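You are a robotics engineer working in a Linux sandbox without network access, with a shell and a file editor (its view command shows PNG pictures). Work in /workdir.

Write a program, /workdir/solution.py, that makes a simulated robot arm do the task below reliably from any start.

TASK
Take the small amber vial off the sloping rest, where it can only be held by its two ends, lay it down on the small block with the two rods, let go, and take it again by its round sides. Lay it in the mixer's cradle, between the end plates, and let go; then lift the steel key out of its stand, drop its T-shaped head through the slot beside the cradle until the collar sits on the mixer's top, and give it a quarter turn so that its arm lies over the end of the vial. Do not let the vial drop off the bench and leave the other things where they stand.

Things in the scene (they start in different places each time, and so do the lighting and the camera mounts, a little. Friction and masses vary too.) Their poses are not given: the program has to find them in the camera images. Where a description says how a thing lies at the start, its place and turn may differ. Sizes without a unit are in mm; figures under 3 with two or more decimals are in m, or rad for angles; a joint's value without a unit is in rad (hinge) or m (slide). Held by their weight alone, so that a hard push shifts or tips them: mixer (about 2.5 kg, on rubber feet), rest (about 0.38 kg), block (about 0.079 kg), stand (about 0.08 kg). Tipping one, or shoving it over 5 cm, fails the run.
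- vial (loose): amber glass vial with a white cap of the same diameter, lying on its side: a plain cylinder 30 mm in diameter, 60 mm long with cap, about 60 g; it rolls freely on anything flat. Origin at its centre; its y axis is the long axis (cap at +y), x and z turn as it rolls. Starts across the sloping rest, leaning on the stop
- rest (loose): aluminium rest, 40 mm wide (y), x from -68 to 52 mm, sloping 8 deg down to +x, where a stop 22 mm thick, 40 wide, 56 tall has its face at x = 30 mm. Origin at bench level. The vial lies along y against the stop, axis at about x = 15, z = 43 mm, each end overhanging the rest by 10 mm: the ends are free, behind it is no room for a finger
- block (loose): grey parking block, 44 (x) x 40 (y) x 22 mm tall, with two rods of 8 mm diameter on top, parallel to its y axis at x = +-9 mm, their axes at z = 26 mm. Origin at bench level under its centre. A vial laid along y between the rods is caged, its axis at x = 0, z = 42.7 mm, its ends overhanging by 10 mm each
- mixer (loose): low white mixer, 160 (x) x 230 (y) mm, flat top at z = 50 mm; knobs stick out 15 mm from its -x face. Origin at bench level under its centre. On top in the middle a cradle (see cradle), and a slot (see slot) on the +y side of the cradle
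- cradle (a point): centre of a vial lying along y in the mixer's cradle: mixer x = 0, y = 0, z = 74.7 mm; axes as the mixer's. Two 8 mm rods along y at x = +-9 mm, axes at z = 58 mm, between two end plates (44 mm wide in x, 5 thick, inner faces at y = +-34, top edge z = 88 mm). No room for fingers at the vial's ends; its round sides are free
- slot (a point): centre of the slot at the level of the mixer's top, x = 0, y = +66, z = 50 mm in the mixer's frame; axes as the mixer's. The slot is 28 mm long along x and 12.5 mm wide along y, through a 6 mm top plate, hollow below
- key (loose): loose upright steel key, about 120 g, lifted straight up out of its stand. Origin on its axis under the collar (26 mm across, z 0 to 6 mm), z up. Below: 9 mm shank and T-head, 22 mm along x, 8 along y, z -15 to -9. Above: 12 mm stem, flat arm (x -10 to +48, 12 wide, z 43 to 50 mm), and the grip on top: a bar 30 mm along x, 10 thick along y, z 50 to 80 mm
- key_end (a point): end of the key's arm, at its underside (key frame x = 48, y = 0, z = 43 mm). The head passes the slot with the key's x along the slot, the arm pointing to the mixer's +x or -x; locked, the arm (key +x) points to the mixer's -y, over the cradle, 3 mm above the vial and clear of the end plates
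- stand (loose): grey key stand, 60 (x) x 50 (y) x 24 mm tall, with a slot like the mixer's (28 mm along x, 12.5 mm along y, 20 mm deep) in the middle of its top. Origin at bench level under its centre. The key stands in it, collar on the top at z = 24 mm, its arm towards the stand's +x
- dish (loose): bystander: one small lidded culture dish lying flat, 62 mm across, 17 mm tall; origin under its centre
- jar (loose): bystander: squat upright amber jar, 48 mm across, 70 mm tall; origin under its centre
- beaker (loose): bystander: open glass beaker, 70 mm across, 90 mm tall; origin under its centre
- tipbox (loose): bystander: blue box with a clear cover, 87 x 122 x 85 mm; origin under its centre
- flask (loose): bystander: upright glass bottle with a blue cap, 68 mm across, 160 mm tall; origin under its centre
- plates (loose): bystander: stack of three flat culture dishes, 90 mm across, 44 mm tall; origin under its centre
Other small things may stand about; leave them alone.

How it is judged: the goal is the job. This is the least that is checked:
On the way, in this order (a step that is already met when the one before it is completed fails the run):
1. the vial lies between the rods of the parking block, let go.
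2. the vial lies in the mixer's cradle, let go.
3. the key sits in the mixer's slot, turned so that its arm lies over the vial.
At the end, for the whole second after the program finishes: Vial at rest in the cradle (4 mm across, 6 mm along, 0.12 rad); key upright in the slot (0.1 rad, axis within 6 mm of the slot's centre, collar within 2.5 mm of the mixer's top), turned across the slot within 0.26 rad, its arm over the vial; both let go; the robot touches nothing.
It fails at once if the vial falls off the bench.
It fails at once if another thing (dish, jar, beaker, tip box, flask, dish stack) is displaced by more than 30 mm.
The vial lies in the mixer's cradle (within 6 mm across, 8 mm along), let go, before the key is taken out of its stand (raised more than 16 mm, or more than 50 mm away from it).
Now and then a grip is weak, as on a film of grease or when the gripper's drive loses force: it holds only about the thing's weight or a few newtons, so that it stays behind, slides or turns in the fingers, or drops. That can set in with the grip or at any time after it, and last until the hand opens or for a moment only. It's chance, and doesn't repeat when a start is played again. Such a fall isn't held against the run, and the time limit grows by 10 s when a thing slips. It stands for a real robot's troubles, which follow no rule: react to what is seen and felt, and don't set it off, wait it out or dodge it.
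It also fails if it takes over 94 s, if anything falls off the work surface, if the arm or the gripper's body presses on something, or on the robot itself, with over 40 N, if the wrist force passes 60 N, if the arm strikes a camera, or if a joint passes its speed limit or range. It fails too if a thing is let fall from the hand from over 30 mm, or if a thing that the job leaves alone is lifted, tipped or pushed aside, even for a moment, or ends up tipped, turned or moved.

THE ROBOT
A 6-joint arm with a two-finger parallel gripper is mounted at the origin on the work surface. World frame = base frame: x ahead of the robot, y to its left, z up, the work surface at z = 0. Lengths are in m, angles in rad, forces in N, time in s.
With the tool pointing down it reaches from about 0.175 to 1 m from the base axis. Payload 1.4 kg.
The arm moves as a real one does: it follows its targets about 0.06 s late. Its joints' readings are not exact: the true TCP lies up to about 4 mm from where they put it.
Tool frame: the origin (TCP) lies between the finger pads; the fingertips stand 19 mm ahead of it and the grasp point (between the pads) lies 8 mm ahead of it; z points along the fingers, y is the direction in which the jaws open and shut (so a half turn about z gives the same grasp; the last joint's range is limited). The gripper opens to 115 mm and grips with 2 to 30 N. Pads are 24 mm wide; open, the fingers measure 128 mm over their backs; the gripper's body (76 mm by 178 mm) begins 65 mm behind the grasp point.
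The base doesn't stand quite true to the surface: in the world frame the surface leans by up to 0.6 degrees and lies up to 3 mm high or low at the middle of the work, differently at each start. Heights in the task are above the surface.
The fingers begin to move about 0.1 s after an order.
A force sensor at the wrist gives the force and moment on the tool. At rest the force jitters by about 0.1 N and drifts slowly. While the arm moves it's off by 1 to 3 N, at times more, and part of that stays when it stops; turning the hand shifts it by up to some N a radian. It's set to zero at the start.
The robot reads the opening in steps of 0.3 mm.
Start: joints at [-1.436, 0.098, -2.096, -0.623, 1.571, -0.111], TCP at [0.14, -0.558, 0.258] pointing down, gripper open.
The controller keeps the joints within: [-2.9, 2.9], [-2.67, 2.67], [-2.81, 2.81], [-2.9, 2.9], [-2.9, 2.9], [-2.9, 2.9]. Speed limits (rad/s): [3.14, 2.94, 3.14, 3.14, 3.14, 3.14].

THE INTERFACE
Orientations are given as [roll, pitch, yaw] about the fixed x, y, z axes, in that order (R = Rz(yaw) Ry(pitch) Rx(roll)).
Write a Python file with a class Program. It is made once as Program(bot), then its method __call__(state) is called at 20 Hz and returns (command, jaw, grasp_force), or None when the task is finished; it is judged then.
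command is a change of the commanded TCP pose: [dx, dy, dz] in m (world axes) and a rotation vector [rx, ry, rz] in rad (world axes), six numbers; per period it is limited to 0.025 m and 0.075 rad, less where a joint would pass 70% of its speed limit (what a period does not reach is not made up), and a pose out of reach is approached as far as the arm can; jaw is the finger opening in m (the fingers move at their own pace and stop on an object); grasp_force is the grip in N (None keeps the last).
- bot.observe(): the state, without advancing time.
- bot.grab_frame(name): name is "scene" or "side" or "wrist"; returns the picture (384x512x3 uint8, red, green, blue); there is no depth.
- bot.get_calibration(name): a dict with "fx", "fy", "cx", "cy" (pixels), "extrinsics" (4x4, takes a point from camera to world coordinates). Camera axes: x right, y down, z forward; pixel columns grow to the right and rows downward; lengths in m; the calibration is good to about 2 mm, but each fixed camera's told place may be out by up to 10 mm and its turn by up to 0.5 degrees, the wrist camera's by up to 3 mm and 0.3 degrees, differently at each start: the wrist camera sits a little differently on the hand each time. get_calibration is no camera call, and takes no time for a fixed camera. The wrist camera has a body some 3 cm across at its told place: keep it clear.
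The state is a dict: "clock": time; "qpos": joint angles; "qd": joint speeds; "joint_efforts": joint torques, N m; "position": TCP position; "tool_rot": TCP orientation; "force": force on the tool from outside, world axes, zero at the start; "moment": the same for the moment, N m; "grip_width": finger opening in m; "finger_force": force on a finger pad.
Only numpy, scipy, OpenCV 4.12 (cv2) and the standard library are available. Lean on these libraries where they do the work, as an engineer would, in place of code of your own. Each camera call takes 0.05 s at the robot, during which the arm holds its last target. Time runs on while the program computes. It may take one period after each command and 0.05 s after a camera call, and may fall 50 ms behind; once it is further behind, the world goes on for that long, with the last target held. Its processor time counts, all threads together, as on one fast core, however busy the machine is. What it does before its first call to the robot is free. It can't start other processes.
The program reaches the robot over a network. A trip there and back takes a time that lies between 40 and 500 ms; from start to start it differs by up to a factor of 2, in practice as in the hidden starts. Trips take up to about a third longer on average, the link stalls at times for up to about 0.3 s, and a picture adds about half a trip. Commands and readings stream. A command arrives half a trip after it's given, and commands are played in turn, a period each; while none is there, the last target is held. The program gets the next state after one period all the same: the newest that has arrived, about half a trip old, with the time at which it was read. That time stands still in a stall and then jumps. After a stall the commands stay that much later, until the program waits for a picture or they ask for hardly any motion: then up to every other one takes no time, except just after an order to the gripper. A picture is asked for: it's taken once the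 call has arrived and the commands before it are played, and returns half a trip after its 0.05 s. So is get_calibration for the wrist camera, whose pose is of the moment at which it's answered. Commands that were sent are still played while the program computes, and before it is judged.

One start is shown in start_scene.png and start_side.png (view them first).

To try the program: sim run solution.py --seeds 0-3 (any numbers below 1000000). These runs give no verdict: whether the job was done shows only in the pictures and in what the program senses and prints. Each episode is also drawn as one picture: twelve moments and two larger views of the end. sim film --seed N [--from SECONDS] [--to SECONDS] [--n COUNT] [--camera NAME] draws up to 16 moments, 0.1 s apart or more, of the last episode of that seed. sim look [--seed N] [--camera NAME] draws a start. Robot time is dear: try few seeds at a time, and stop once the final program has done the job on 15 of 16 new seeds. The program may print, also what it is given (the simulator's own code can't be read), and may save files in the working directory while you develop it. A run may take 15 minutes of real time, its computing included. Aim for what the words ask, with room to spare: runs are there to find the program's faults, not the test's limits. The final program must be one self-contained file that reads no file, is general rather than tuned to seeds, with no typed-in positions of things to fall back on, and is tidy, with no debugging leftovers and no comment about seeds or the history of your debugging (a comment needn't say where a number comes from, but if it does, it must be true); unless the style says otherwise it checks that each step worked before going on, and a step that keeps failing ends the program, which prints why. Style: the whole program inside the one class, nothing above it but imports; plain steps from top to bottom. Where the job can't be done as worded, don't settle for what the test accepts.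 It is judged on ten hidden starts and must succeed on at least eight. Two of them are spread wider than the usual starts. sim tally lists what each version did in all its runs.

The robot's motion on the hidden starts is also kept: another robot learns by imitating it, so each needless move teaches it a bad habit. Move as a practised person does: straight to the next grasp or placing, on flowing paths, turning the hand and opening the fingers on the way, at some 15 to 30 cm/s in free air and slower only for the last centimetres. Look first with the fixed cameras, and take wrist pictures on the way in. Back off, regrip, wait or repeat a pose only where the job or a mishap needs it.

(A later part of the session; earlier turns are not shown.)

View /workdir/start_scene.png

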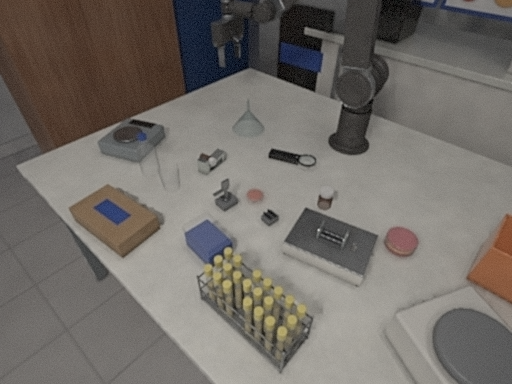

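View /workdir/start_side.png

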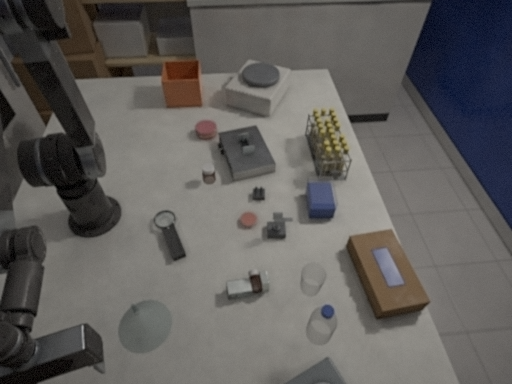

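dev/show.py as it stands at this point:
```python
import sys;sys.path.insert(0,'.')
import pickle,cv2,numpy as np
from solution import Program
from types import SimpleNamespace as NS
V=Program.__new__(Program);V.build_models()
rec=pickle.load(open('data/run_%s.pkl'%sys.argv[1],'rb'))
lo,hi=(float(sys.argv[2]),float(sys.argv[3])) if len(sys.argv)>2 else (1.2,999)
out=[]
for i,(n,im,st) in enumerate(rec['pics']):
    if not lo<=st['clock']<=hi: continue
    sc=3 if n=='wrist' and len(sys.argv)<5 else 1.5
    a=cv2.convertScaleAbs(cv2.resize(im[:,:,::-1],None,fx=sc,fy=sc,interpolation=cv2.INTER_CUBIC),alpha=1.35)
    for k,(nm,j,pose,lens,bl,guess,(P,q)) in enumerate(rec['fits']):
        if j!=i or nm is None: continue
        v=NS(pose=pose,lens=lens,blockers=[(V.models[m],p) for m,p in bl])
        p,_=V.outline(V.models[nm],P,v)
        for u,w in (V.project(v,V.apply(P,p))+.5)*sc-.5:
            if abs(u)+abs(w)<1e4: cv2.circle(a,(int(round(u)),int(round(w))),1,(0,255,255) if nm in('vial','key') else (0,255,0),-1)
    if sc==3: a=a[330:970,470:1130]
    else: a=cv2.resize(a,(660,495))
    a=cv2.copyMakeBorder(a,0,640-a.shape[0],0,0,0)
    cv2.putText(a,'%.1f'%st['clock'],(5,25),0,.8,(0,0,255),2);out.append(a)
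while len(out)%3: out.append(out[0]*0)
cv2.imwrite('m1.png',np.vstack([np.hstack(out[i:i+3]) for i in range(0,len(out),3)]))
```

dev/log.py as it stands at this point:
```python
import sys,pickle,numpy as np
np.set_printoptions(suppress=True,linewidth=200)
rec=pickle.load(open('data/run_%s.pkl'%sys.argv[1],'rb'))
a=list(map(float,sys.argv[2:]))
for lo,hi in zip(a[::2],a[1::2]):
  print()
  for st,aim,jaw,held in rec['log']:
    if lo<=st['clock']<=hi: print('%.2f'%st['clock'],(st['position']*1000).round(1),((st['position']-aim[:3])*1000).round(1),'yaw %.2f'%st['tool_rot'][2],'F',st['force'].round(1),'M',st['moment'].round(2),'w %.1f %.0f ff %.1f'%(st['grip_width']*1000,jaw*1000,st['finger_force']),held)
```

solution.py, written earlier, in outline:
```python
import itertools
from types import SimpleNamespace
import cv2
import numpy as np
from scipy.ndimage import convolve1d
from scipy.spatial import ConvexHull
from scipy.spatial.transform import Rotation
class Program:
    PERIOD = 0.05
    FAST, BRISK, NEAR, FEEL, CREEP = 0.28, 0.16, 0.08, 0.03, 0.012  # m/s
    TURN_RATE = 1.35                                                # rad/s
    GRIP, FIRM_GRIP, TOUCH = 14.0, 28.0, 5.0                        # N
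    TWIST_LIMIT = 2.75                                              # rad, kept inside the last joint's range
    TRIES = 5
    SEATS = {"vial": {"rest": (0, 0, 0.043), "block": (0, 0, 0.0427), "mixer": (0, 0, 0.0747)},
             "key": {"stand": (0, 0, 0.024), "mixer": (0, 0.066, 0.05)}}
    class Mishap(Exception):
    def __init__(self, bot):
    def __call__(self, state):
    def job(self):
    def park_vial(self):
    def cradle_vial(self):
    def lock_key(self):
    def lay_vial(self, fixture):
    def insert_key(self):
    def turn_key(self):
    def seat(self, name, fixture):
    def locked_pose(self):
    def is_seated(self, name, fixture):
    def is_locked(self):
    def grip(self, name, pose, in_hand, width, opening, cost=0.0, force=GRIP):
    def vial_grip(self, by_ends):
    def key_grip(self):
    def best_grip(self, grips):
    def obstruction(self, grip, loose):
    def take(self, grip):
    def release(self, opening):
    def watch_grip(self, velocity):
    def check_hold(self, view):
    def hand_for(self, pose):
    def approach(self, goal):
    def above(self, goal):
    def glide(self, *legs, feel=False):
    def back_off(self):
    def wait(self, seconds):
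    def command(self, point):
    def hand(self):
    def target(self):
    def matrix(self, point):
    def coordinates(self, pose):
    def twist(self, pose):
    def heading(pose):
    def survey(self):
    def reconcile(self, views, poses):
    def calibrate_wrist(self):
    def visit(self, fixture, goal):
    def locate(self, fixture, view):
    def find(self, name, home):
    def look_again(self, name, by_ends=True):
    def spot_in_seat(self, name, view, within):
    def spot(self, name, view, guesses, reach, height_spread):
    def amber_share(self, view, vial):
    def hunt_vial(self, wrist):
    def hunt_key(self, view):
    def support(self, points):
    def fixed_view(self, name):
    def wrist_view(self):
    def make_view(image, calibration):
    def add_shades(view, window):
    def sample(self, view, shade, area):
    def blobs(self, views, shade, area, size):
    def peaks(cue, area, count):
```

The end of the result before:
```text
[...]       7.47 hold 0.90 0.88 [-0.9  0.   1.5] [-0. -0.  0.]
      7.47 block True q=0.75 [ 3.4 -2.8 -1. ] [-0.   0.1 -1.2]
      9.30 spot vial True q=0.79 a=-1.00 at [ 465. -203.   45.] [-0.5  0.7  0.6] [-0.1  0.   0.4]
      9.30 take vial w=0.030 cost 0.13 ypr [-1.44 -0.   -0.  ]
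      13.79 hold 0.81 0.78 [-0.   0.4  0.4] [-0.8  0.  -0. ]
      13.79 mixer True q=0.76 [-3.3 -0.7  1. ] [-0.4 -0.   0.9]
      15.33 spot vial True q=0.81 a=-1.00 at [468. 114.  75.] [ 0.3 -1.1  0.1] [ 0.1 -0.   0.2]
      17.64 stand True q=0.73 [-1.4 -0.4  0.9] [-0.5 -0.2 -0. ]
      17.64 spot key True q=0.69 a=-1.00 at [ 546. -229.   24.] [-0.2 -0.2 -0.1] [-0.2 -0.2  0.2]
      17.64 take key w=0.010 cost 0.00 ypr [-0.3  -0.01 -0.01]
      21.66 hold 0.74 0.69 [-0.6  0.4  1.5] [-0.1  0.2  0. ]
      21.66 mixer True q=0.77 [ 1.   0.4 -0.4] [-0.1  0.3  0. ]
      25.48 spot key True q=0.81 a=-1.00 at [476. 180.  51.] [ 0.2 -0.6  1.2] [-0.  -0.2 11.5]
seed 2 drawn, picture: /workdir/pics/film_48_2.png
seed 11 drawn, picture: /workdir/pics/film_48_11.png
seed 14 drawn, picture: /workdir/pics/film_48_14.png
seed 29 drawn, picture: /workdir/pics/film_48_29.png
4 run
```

```bash
cd /workdir; python3 dev/show.py 14; cp m1.png m2.png; python3 dev/show.py 11; python3 dev/log.py 11 7.9 9.1;  python3 dev/log.py 29 8.2 9.3
```

View /workdir/m1.png

View /workdir/m2.png

```text

7.90 [508.1 -58.2 109.5] [ 0.1  0.2 24.7] yaw 0.02 F [-0.4 -0.1 -0.4] M [ 0.05 -0.01 -0.01] w 60.0 0 ff 14.0 vial
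7.95 [508.  -57.4 101.3] [-0.   1.  22.8] yaw 0.02 F [-0.4  0.9 -0.3] M [ 0.03 -0.02 -0.  ] w 60.0 0 ff 14.0 vial
7.99 [507.9 -57.2  94.6] [-0.2  1.2 21.6] yaw 0.02 F [ 0.3  0.5 -0.2] M [ 0.01 -0.01 -0.  ] w 60.0 0 ff 14.0 vial
8.04 [507.6 -57.1  86.8] [-0.4  1.3 18.6] yaw 0.02 F [ 0.2 -0.3 -1.1] M [ 0.02 -0.02  0.  ] w 60.0 0 ff 14.0 vial
8.10 [507.3 -57.   78.4] [-0.7  1.4 14.3] yaw 0.02 F [ 0.2  0.1 -0.7] M [ 0.01 -0.02  0.  ] w 60.0 0 ff 14.0 vial
8.15 [506.9 -56.9  72. ] [-1.1  1.5 11.5] yaw 0.02 F [ 0.9  0.4 -1.1] M [ 0.01 -0.02  0.  ] w 60.0 0 ff 14.0 vial
8.19 [506.6 -56.9  67.5] [-1.5  1.5  9.9] yaw 0.02 F [ 0.4 -0.1 -1.1] M [ 0.01 -0.02 -0.  ] w 60.0 0 ff 14.0 vial
8.25 [506.2 -56.8  62.6] [-1.9  1.7  7.3] yaw 0.02 F [-0.1  0.1 -0.9] M [0.02 0.   0.01] w 60.0 0 ff 14.0 vial
8.30 [506.4 -56.9  59.7] [-1.6  1.6  6.2] yaw 0.02 F [ 0.3 -0.1 -0.6] M [ 0.02 -0.01  0.01] w 60.0 0 ff 14.0 vial
8.35 [507.  -57.   57.4] [-1.   1.5  5. ] yaw 0.02 F [ 0.1 -0.1 -0.8] M [ 0.02 -0.02  0.01] w 60.0 0 ff 14.0 vial
8.40 [507.5 -57.1  55.4] [-0.5  1.3  3.8] yaw 0.02 F [ 0.2  0.  -0.6] M [ 0.02 -0.02  0.01] w 60.0 0 ff 14.0 vial
8.44 [507.7 -57.2  54. ] [-0.3  1.2  2.7] yaw 0.02 F [ 0.  -0.1 -0.7] M [ 0.01 -0.02  0.  ] w 60.0 0 ff 14.0 vial
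8.50 [507.9 -57.4  52.4] [-0.1  1.   1.4] yaw 0.02 F [ 0.4  0.1 -0.8] M [ 0.01 -0.02  0.01] w 60.0 0 ff 14.0 vial
8.55 [508.  -57.5  51.7] [-0.   0.9  0.7] yaw 0.02 F [-1.1  0.9  3.7] M [ 0.13  0.21 -0.  ] w 60.0 0 ff 14.0 vial
8.60 [508.5 -57.8  51.7] [0.4 0.6 0.7] yaw 0.02 F [-1.1  0.3  3.9] M [ 0.03  0.21 -0.01] w 60.0 0 ff 14.0 vial
8.65 [508.6 -57.9  51.8] [0.6 0.5 0.8] yaw 0.02 F [-0.4  0.5  2.3] M [ 0.06  0.1  -0.01] w 60.0 76 ff 14.0 None
8.70 [508.6 -58.   51.8] [0.6 0.5 0.8] yaw 0.01 F [-0.2  0.6  2. ] M [0.07 0.06 0.  ] w 60.0 76 ff 14.0 None
8.74 [508.7 -58.   51.8] [0.6 0.4 0.8] yaw 0.01 F [-0.2  0.6  1.9] M [ 0.07  0.04 -0.  ] w 60.0 76 ff 14.0 None
8.80 [508.7 -58.1  51.8] [0.6 0.3 0.8] yaw 0.01 F [-0.2  0.6  2. ] M [ 0.06  0.04 -0.  ] w 60.0 76 ff 14.0 None
8.84 [508.6 -58.1  51.8] [0.6 0.3 0.8] yaw 0.01 F [0.1 0.1 0.1] M [ 0.02 -0.01 -0.  ] w 61.1 76 ff 0.0 None
8.89 [508.6 -58.1  51.7] [0.4 0.1 0.4] yaw 0.01 F [0.2 0.1 0.2] M [ 0.01 -0.01 -0.  ] w 66.6 76 ff 0.0 None
9.10 [508.3 -58.2  51.1] [ 0.1  0.1 -0.8] yaw 0.01 F [ 0.2 -0.1  0.1] M [ 0.01 -0.01  0.  ] w 76.0 76 ff 0.0 None

8.22 [ 464.3 -202.    91.9] [-1.  -0.1 24.9] yaw -3.01 F [ 0.1 -1.1 -0.9] M [0.01 0.   0.02] w 60.0 0 ff 14.0 vial
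8.28 [ 464.3 -201.9   84.3] [-1.  -0.1 21.3] yaw -3.01 F [-0.3 -1.9 -0.6] M [ 0.02 -0.01  0.02] w 60.0 0 ff 14.0 vial
8.31 [ 464.1 -201.8   79.6] [-1.2  0.  19.9] yaw -3.01 F [-0.  -1.5 -0.9] M [0.02 0.01 0.01] w 60.0 0 ff 14.0 vial
8.38 [ 463.6 -201.5   71.1] [-1.7  0.3 14.2] yaw -3.01 F [ 0.  -1.5 -1.1] M [ 0.01 -0.    0.02] w 60.0 0 ff 14.0 vial
8.43 [ 463.2 -201.3   65.1] [-2.1  0.5 10.5] yaw -3.01 F [ 0.1 -1.2 -1.3] M [0.02 0.01 0.02] w 60.0 0 ff 14.0 vial
8.47 [ 463.2 -201.3   61.8] [-2.1  0.5  8.8] yaw -3.01 F [-0.2 -1.  -1.3] M [0.03 0.01 0.02] w 60.0 0 ff 14.0 vial
8.52 [ 463.4 -201.5   59.1] [-1.9  0.4  7.2] yaw -3.01 F [-0.3 -1.1 -1.2] M [0.02 0.   0.01] w 60.0 0 ff 14.0 vial
8.57 [ 463.9 -201.8   56.3] [-1.4  0.1  5.1] yaw -3.01 F [-0.1 -0.5 -0.9] M [0.01 0.   0.01] w 60.0 0 ff 14.0 vial
8.62 [ 464.3 -202.    54.8] [-1.  -0.1  3.8] yaw -3.01 F [-0.2 -0.8 -1.2] M [0.01 0.   0.01] w 60.0 0 ff 14.0 vial
8.68 [ 465.3 -202.6   53.7] [-0.  -0.8  0. ] yaw -3.01 F [-3.7  1.2 14.7] M [0.38 0.68 0.01] w 60.0 0 ff 13.9 vial
8.72 [ 466.4 -203.3   53.8] [ 1.1 -1.4  0. ] yaw -3.01 F [-3.1  0.7 14.1] M [0.41 0.63 0.01] w 60.0 76 ff 13.9 None
8.78 [ 466.9 -203.6   53.8] [ 1.6 -1.7  0. ] yaw -3.01 F [-3.6  1.  15.5] M [0.47 0.7  0.01] w 60.0 76 ff 13.9 None
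8.82 [ 467.1 -203.7   53.8] [ 1.8 -1.9  0. ] yaw -3.01 F [-3.   0.6 13.2] M [0.38 0.57 0.02] w 60.0 76 ff 13.9 None
8.88 [ 466.6 -203.4   53.9] [ 1.3 -1.6  0.2] yaw -3.01 F [ 0.1 -1.2  0.1] M [-0.   -0.04  0.02] w 60.0 76 ff 14.0 None
8.88 [ 466.6 -203.4   53.9] [ 1.3 -1.6  0.2] yaw -3.01 F [ 0.1 -1.2  0.1] M [-0.   -0.04  0.02] w 60.0 76 ff 14.0 None
8.88 [ 466.6 -203.4   53.9] [ 1.2 -1.4 -0.3] yaw -3.01 F [ 0.1 -1.2  0.1] M [-0.   -0.04  0.02] w 60.0 76 ff 14.0 None
```

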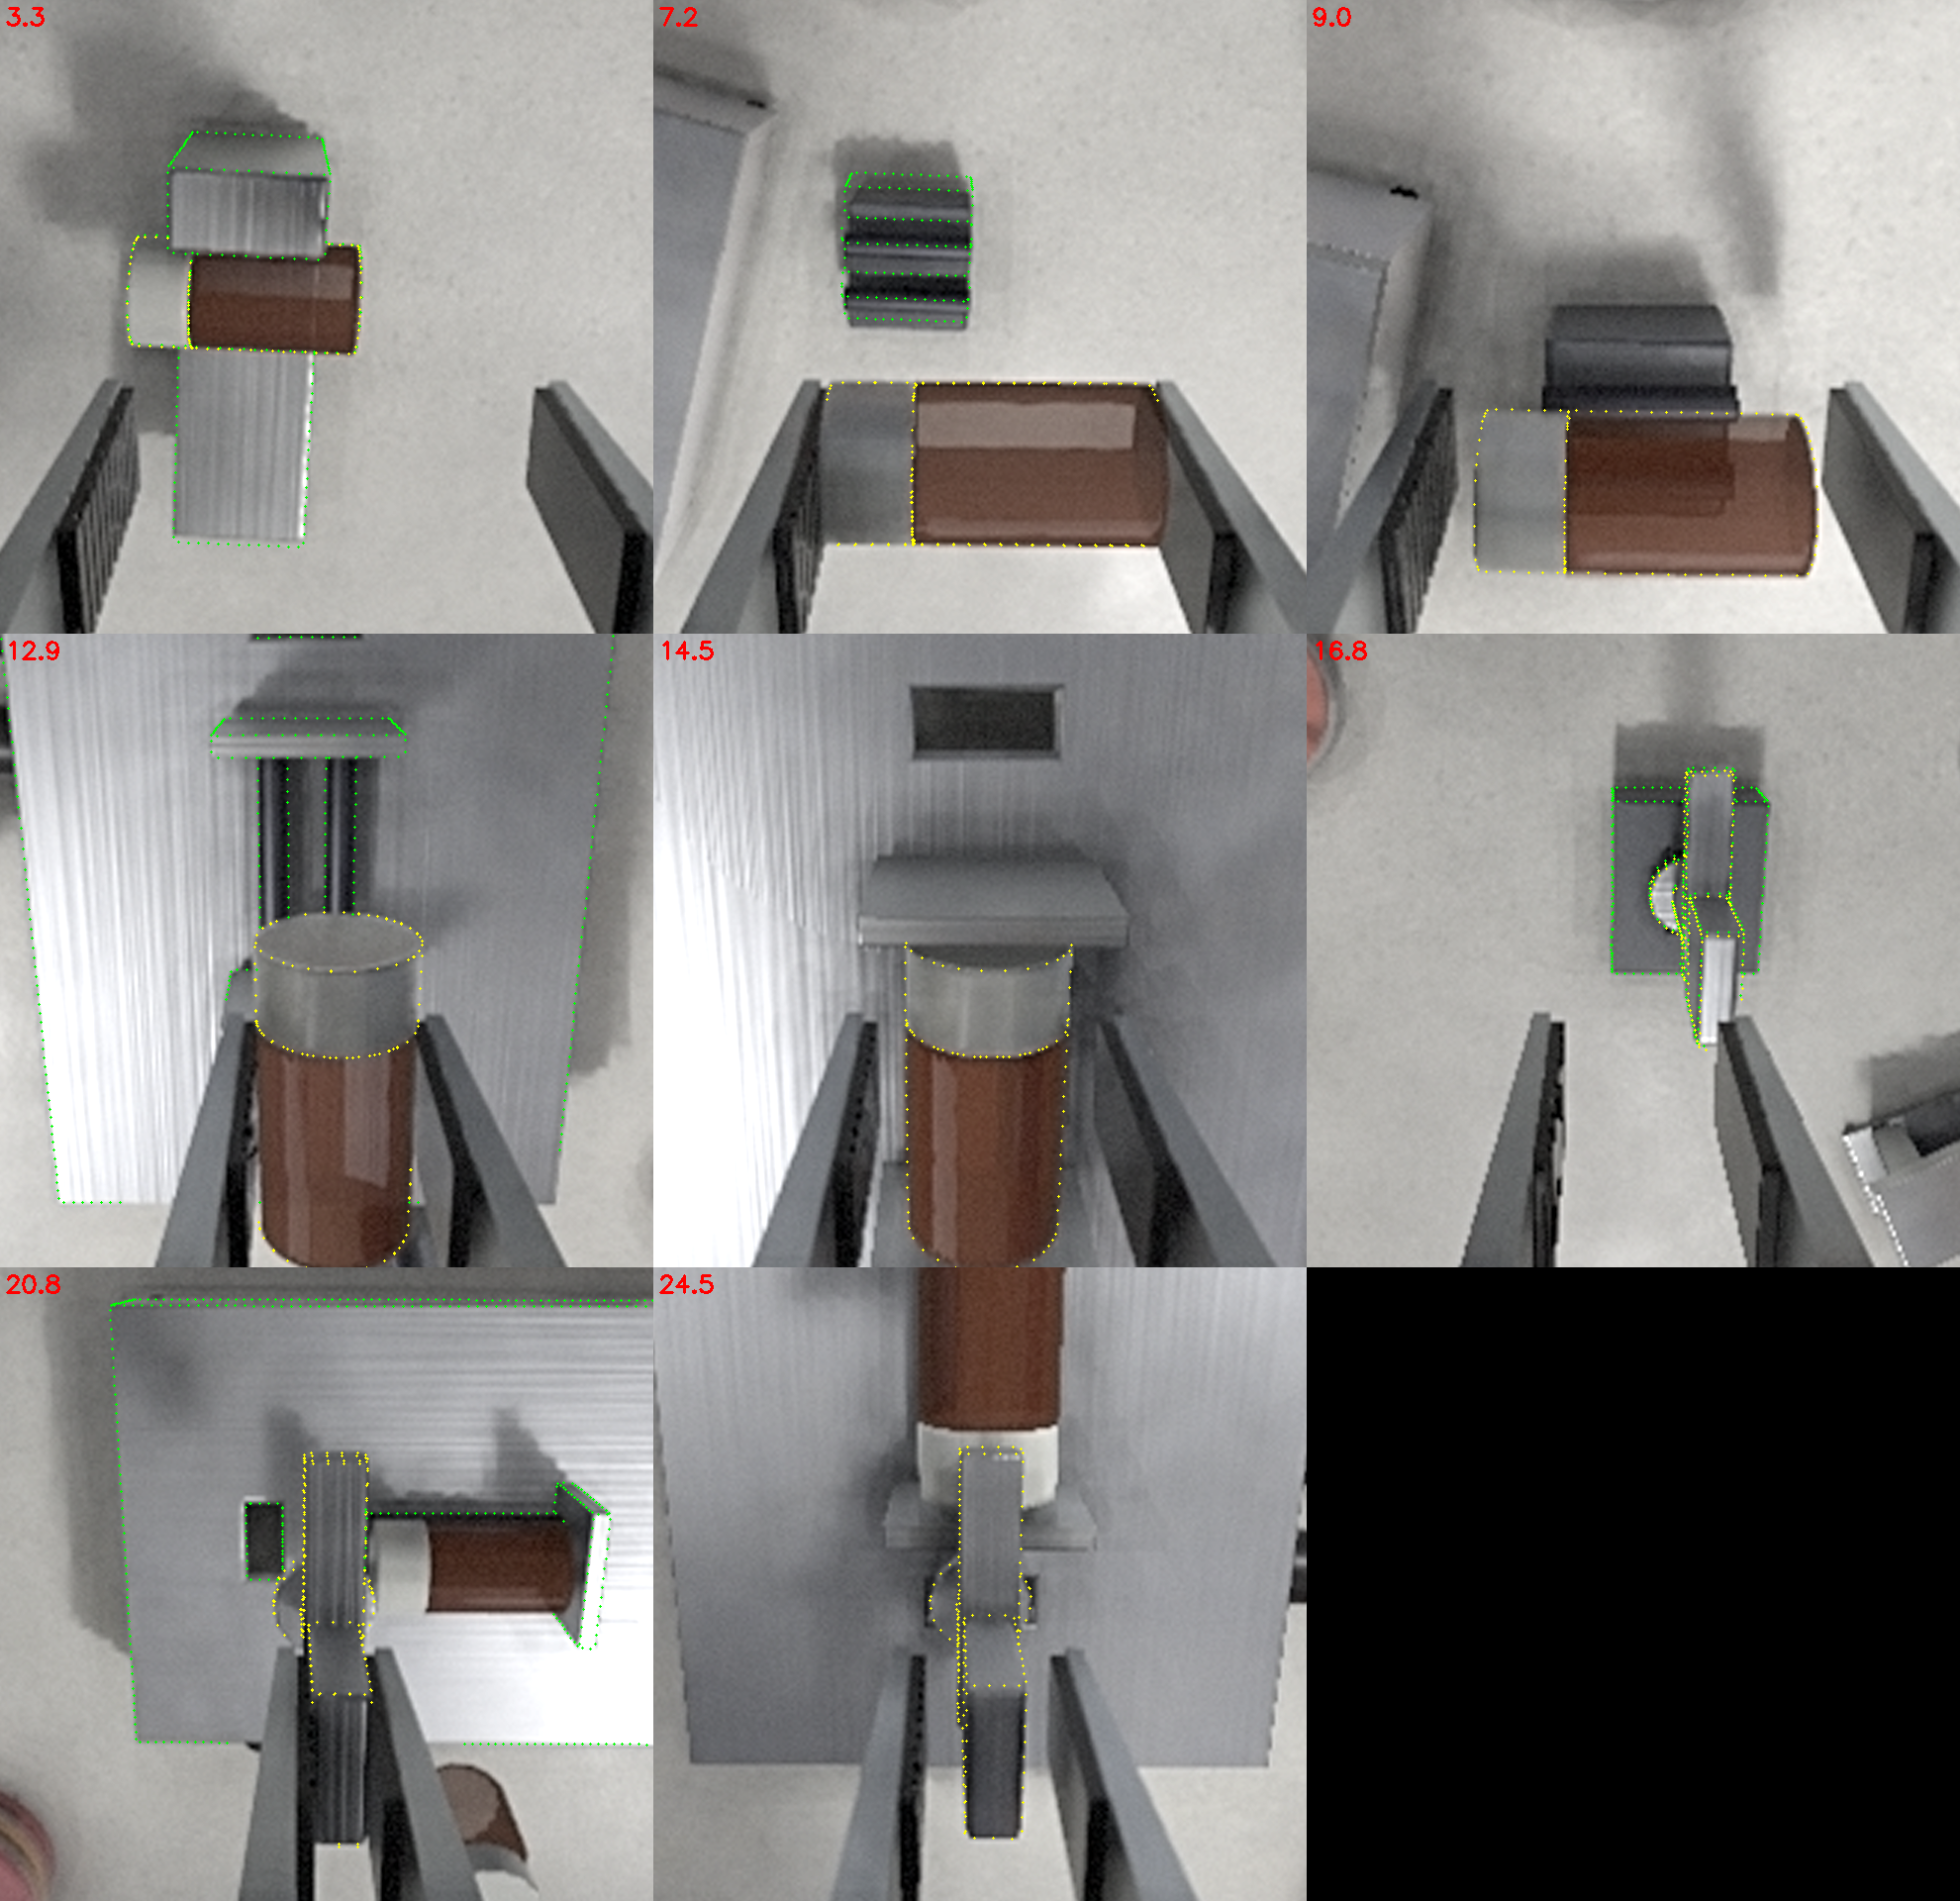

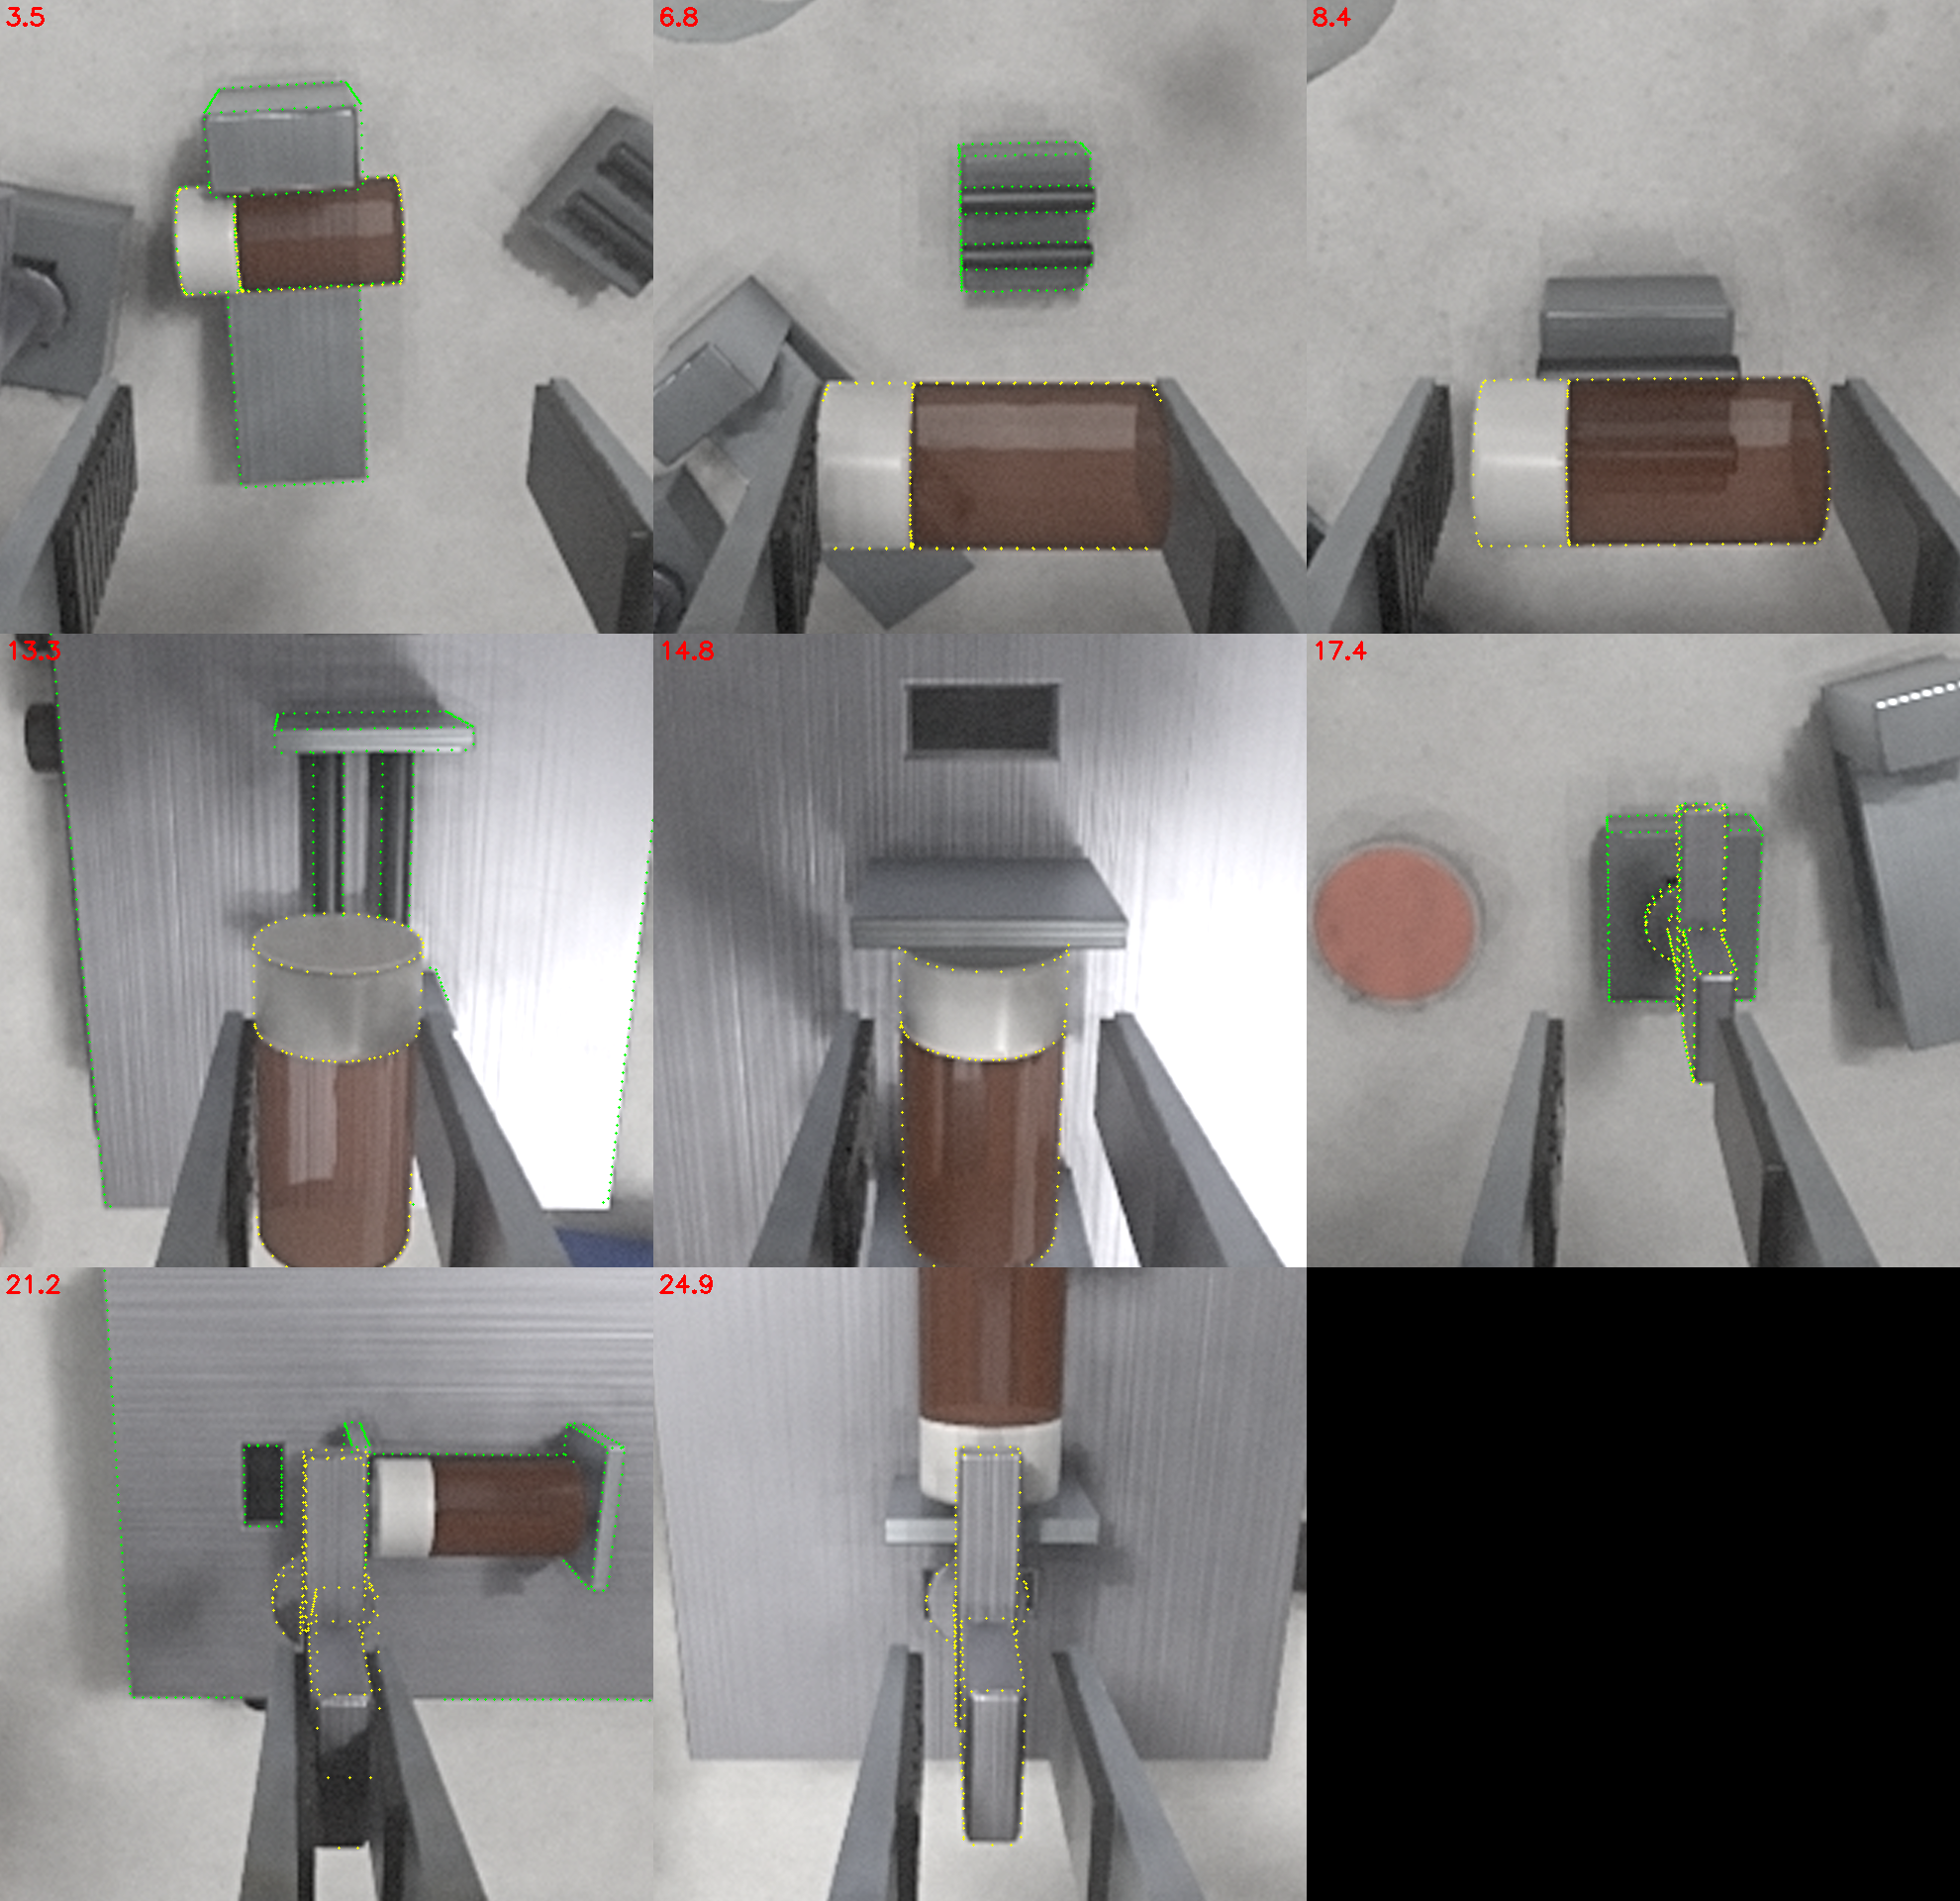

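```bash
cd /workdir; cat > dev/t11.py <<'E'
import sys;sys.path.insert(0,'.')
import pickle,cv2,numpy as np
from solution import Program
from types import SimpleNamespace as NS
np.set_printoptions(suppress=True)
V=Program.__new__(Program);V.build_models()
out=[]
for s in (11,4,2,29):
    rec=pickle.load(open('data/run_%d.pkl'%s,'rb'))
    nm,j,pose,lens,bl,guess,(P,q)=[f for f in rec['fits'] if f[0]=='block'][0]
    print(s,rec['pics'][j][2]['qd'].round(3),(guess[:3,3]*1000).round(1),(P[:3,3]*1000).round(1))
    v=NS(pose=pose,lens=lens,blockers=[])
    a=cv2.convertScaleAbs(cv2.resize(rec['pics'][j][1][:,:,::-1],None,fx=7,fy=7,interpolation=cv2.INTER_CUBIC),alpha=1.6)
    px=(V.project(v,V.apply(P,V.outline(V.models[nm],P,v)[0]))+.5)*7-.5
    raw=cv2.getRectSubPix(a,(480,560),tuple(px.mean(0)))
    for u,w in px: cv2.circle(a,(int(u),int(w)),2,(0,255,0),-1)
    out.append(np.vstack([raw,cv2.getRectSubPix(a,(480,560),tuple(px.mean(0)))]))
cv2.imwrite('m1.png',np.hstack(out))
E
python3 dev/t11.py; python3 dev/log.py 11 6.8 7.5
```

View /workdir/m1.png

```text
11 [-0.    -0.    -0.001 -0.001  0.002  0.003] [508.  -59.   -0.9] [507.3 -58.5  -2.2]
4 [ 0.002  0.002  0.     0.    -0.002 -0.002] [ 616.  -258.1    0. ] [ 616.5 -259.4    0.3]
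2 [-0.002  0.     0.002 -0.007  0.001 -0.   ] [ 581.5 -275.4   -1.3] [ 579.7 -274.9   -3.4]
29 [ 0.001  0.001 -0.001 -0.002 -0.    -0.001] [ 464.6 -201.7   -0.4] [ 464.3 -202.    -1.4]

6.84 [506.4 -92.  149.5] [  2.6 -13.1   1.5] yaw 0.04 F [ 0.   0.7 -0.6] M [0.07 0.01 0.  ] w 60.0 0 ff 14.0 vial
6.89 [505.8 -87.3 149.3] [ 2.  -8.7  1.3] yaw 0.05 F [ 0.6  0.5 -0.1] M [ 0.05 -0.    0.  ] w 60.0 0 ff 14.0 vial
6.94 [505.4 -84.1 149. ] [ 1.6 -5.5  1. ] yaw 0.05 F [ 0.8  0.3 -0.4] M [ 0.05 -0.01 -0.  ] w 60.0 0 ff 14.0 vial
6.99 [505.  -81.8 148.6] [ 0.9 -3.1  0.9] yaw 0.05 F [ 0.5  0.2 -0.5] M [ 0.03 -0.01  0.  ] w 60.0 0 ff 14.0 vial
7.35 [504.2 -79.  147.7] [ 0.  -0.7  0.6] yaw 0.05 F [ 0.2  0.1 -0.5] M [ 0.01 -0.02  0.  ] w 60.0 0 ff 14.0 vial
7.40 [504.1 -79.  147.7] [-0.2 -1.8  1.9] yaw 0.05 F [ 0.1  0.1 -0.5] M [ 0.01 -0.02  0.01] w 60.0 0 ff 14.0 vial
7.45 [504.1 -78.8 147.7] [-0.6 -3.6  4.3] yaw 0.05 F [ 0.1  0.  -0.5] M [ 0.02 -0.   -0.01] w 60.0 0 ff 14.0 vial
7.48 [504.2 -78.6 147.7] [-1.1 -6.3  8.1] yaw 0.05 F [-0.1 -0.1 -0.5] M [0.   0.   0.01] w 60.0 0 ff 14.0 vial
```

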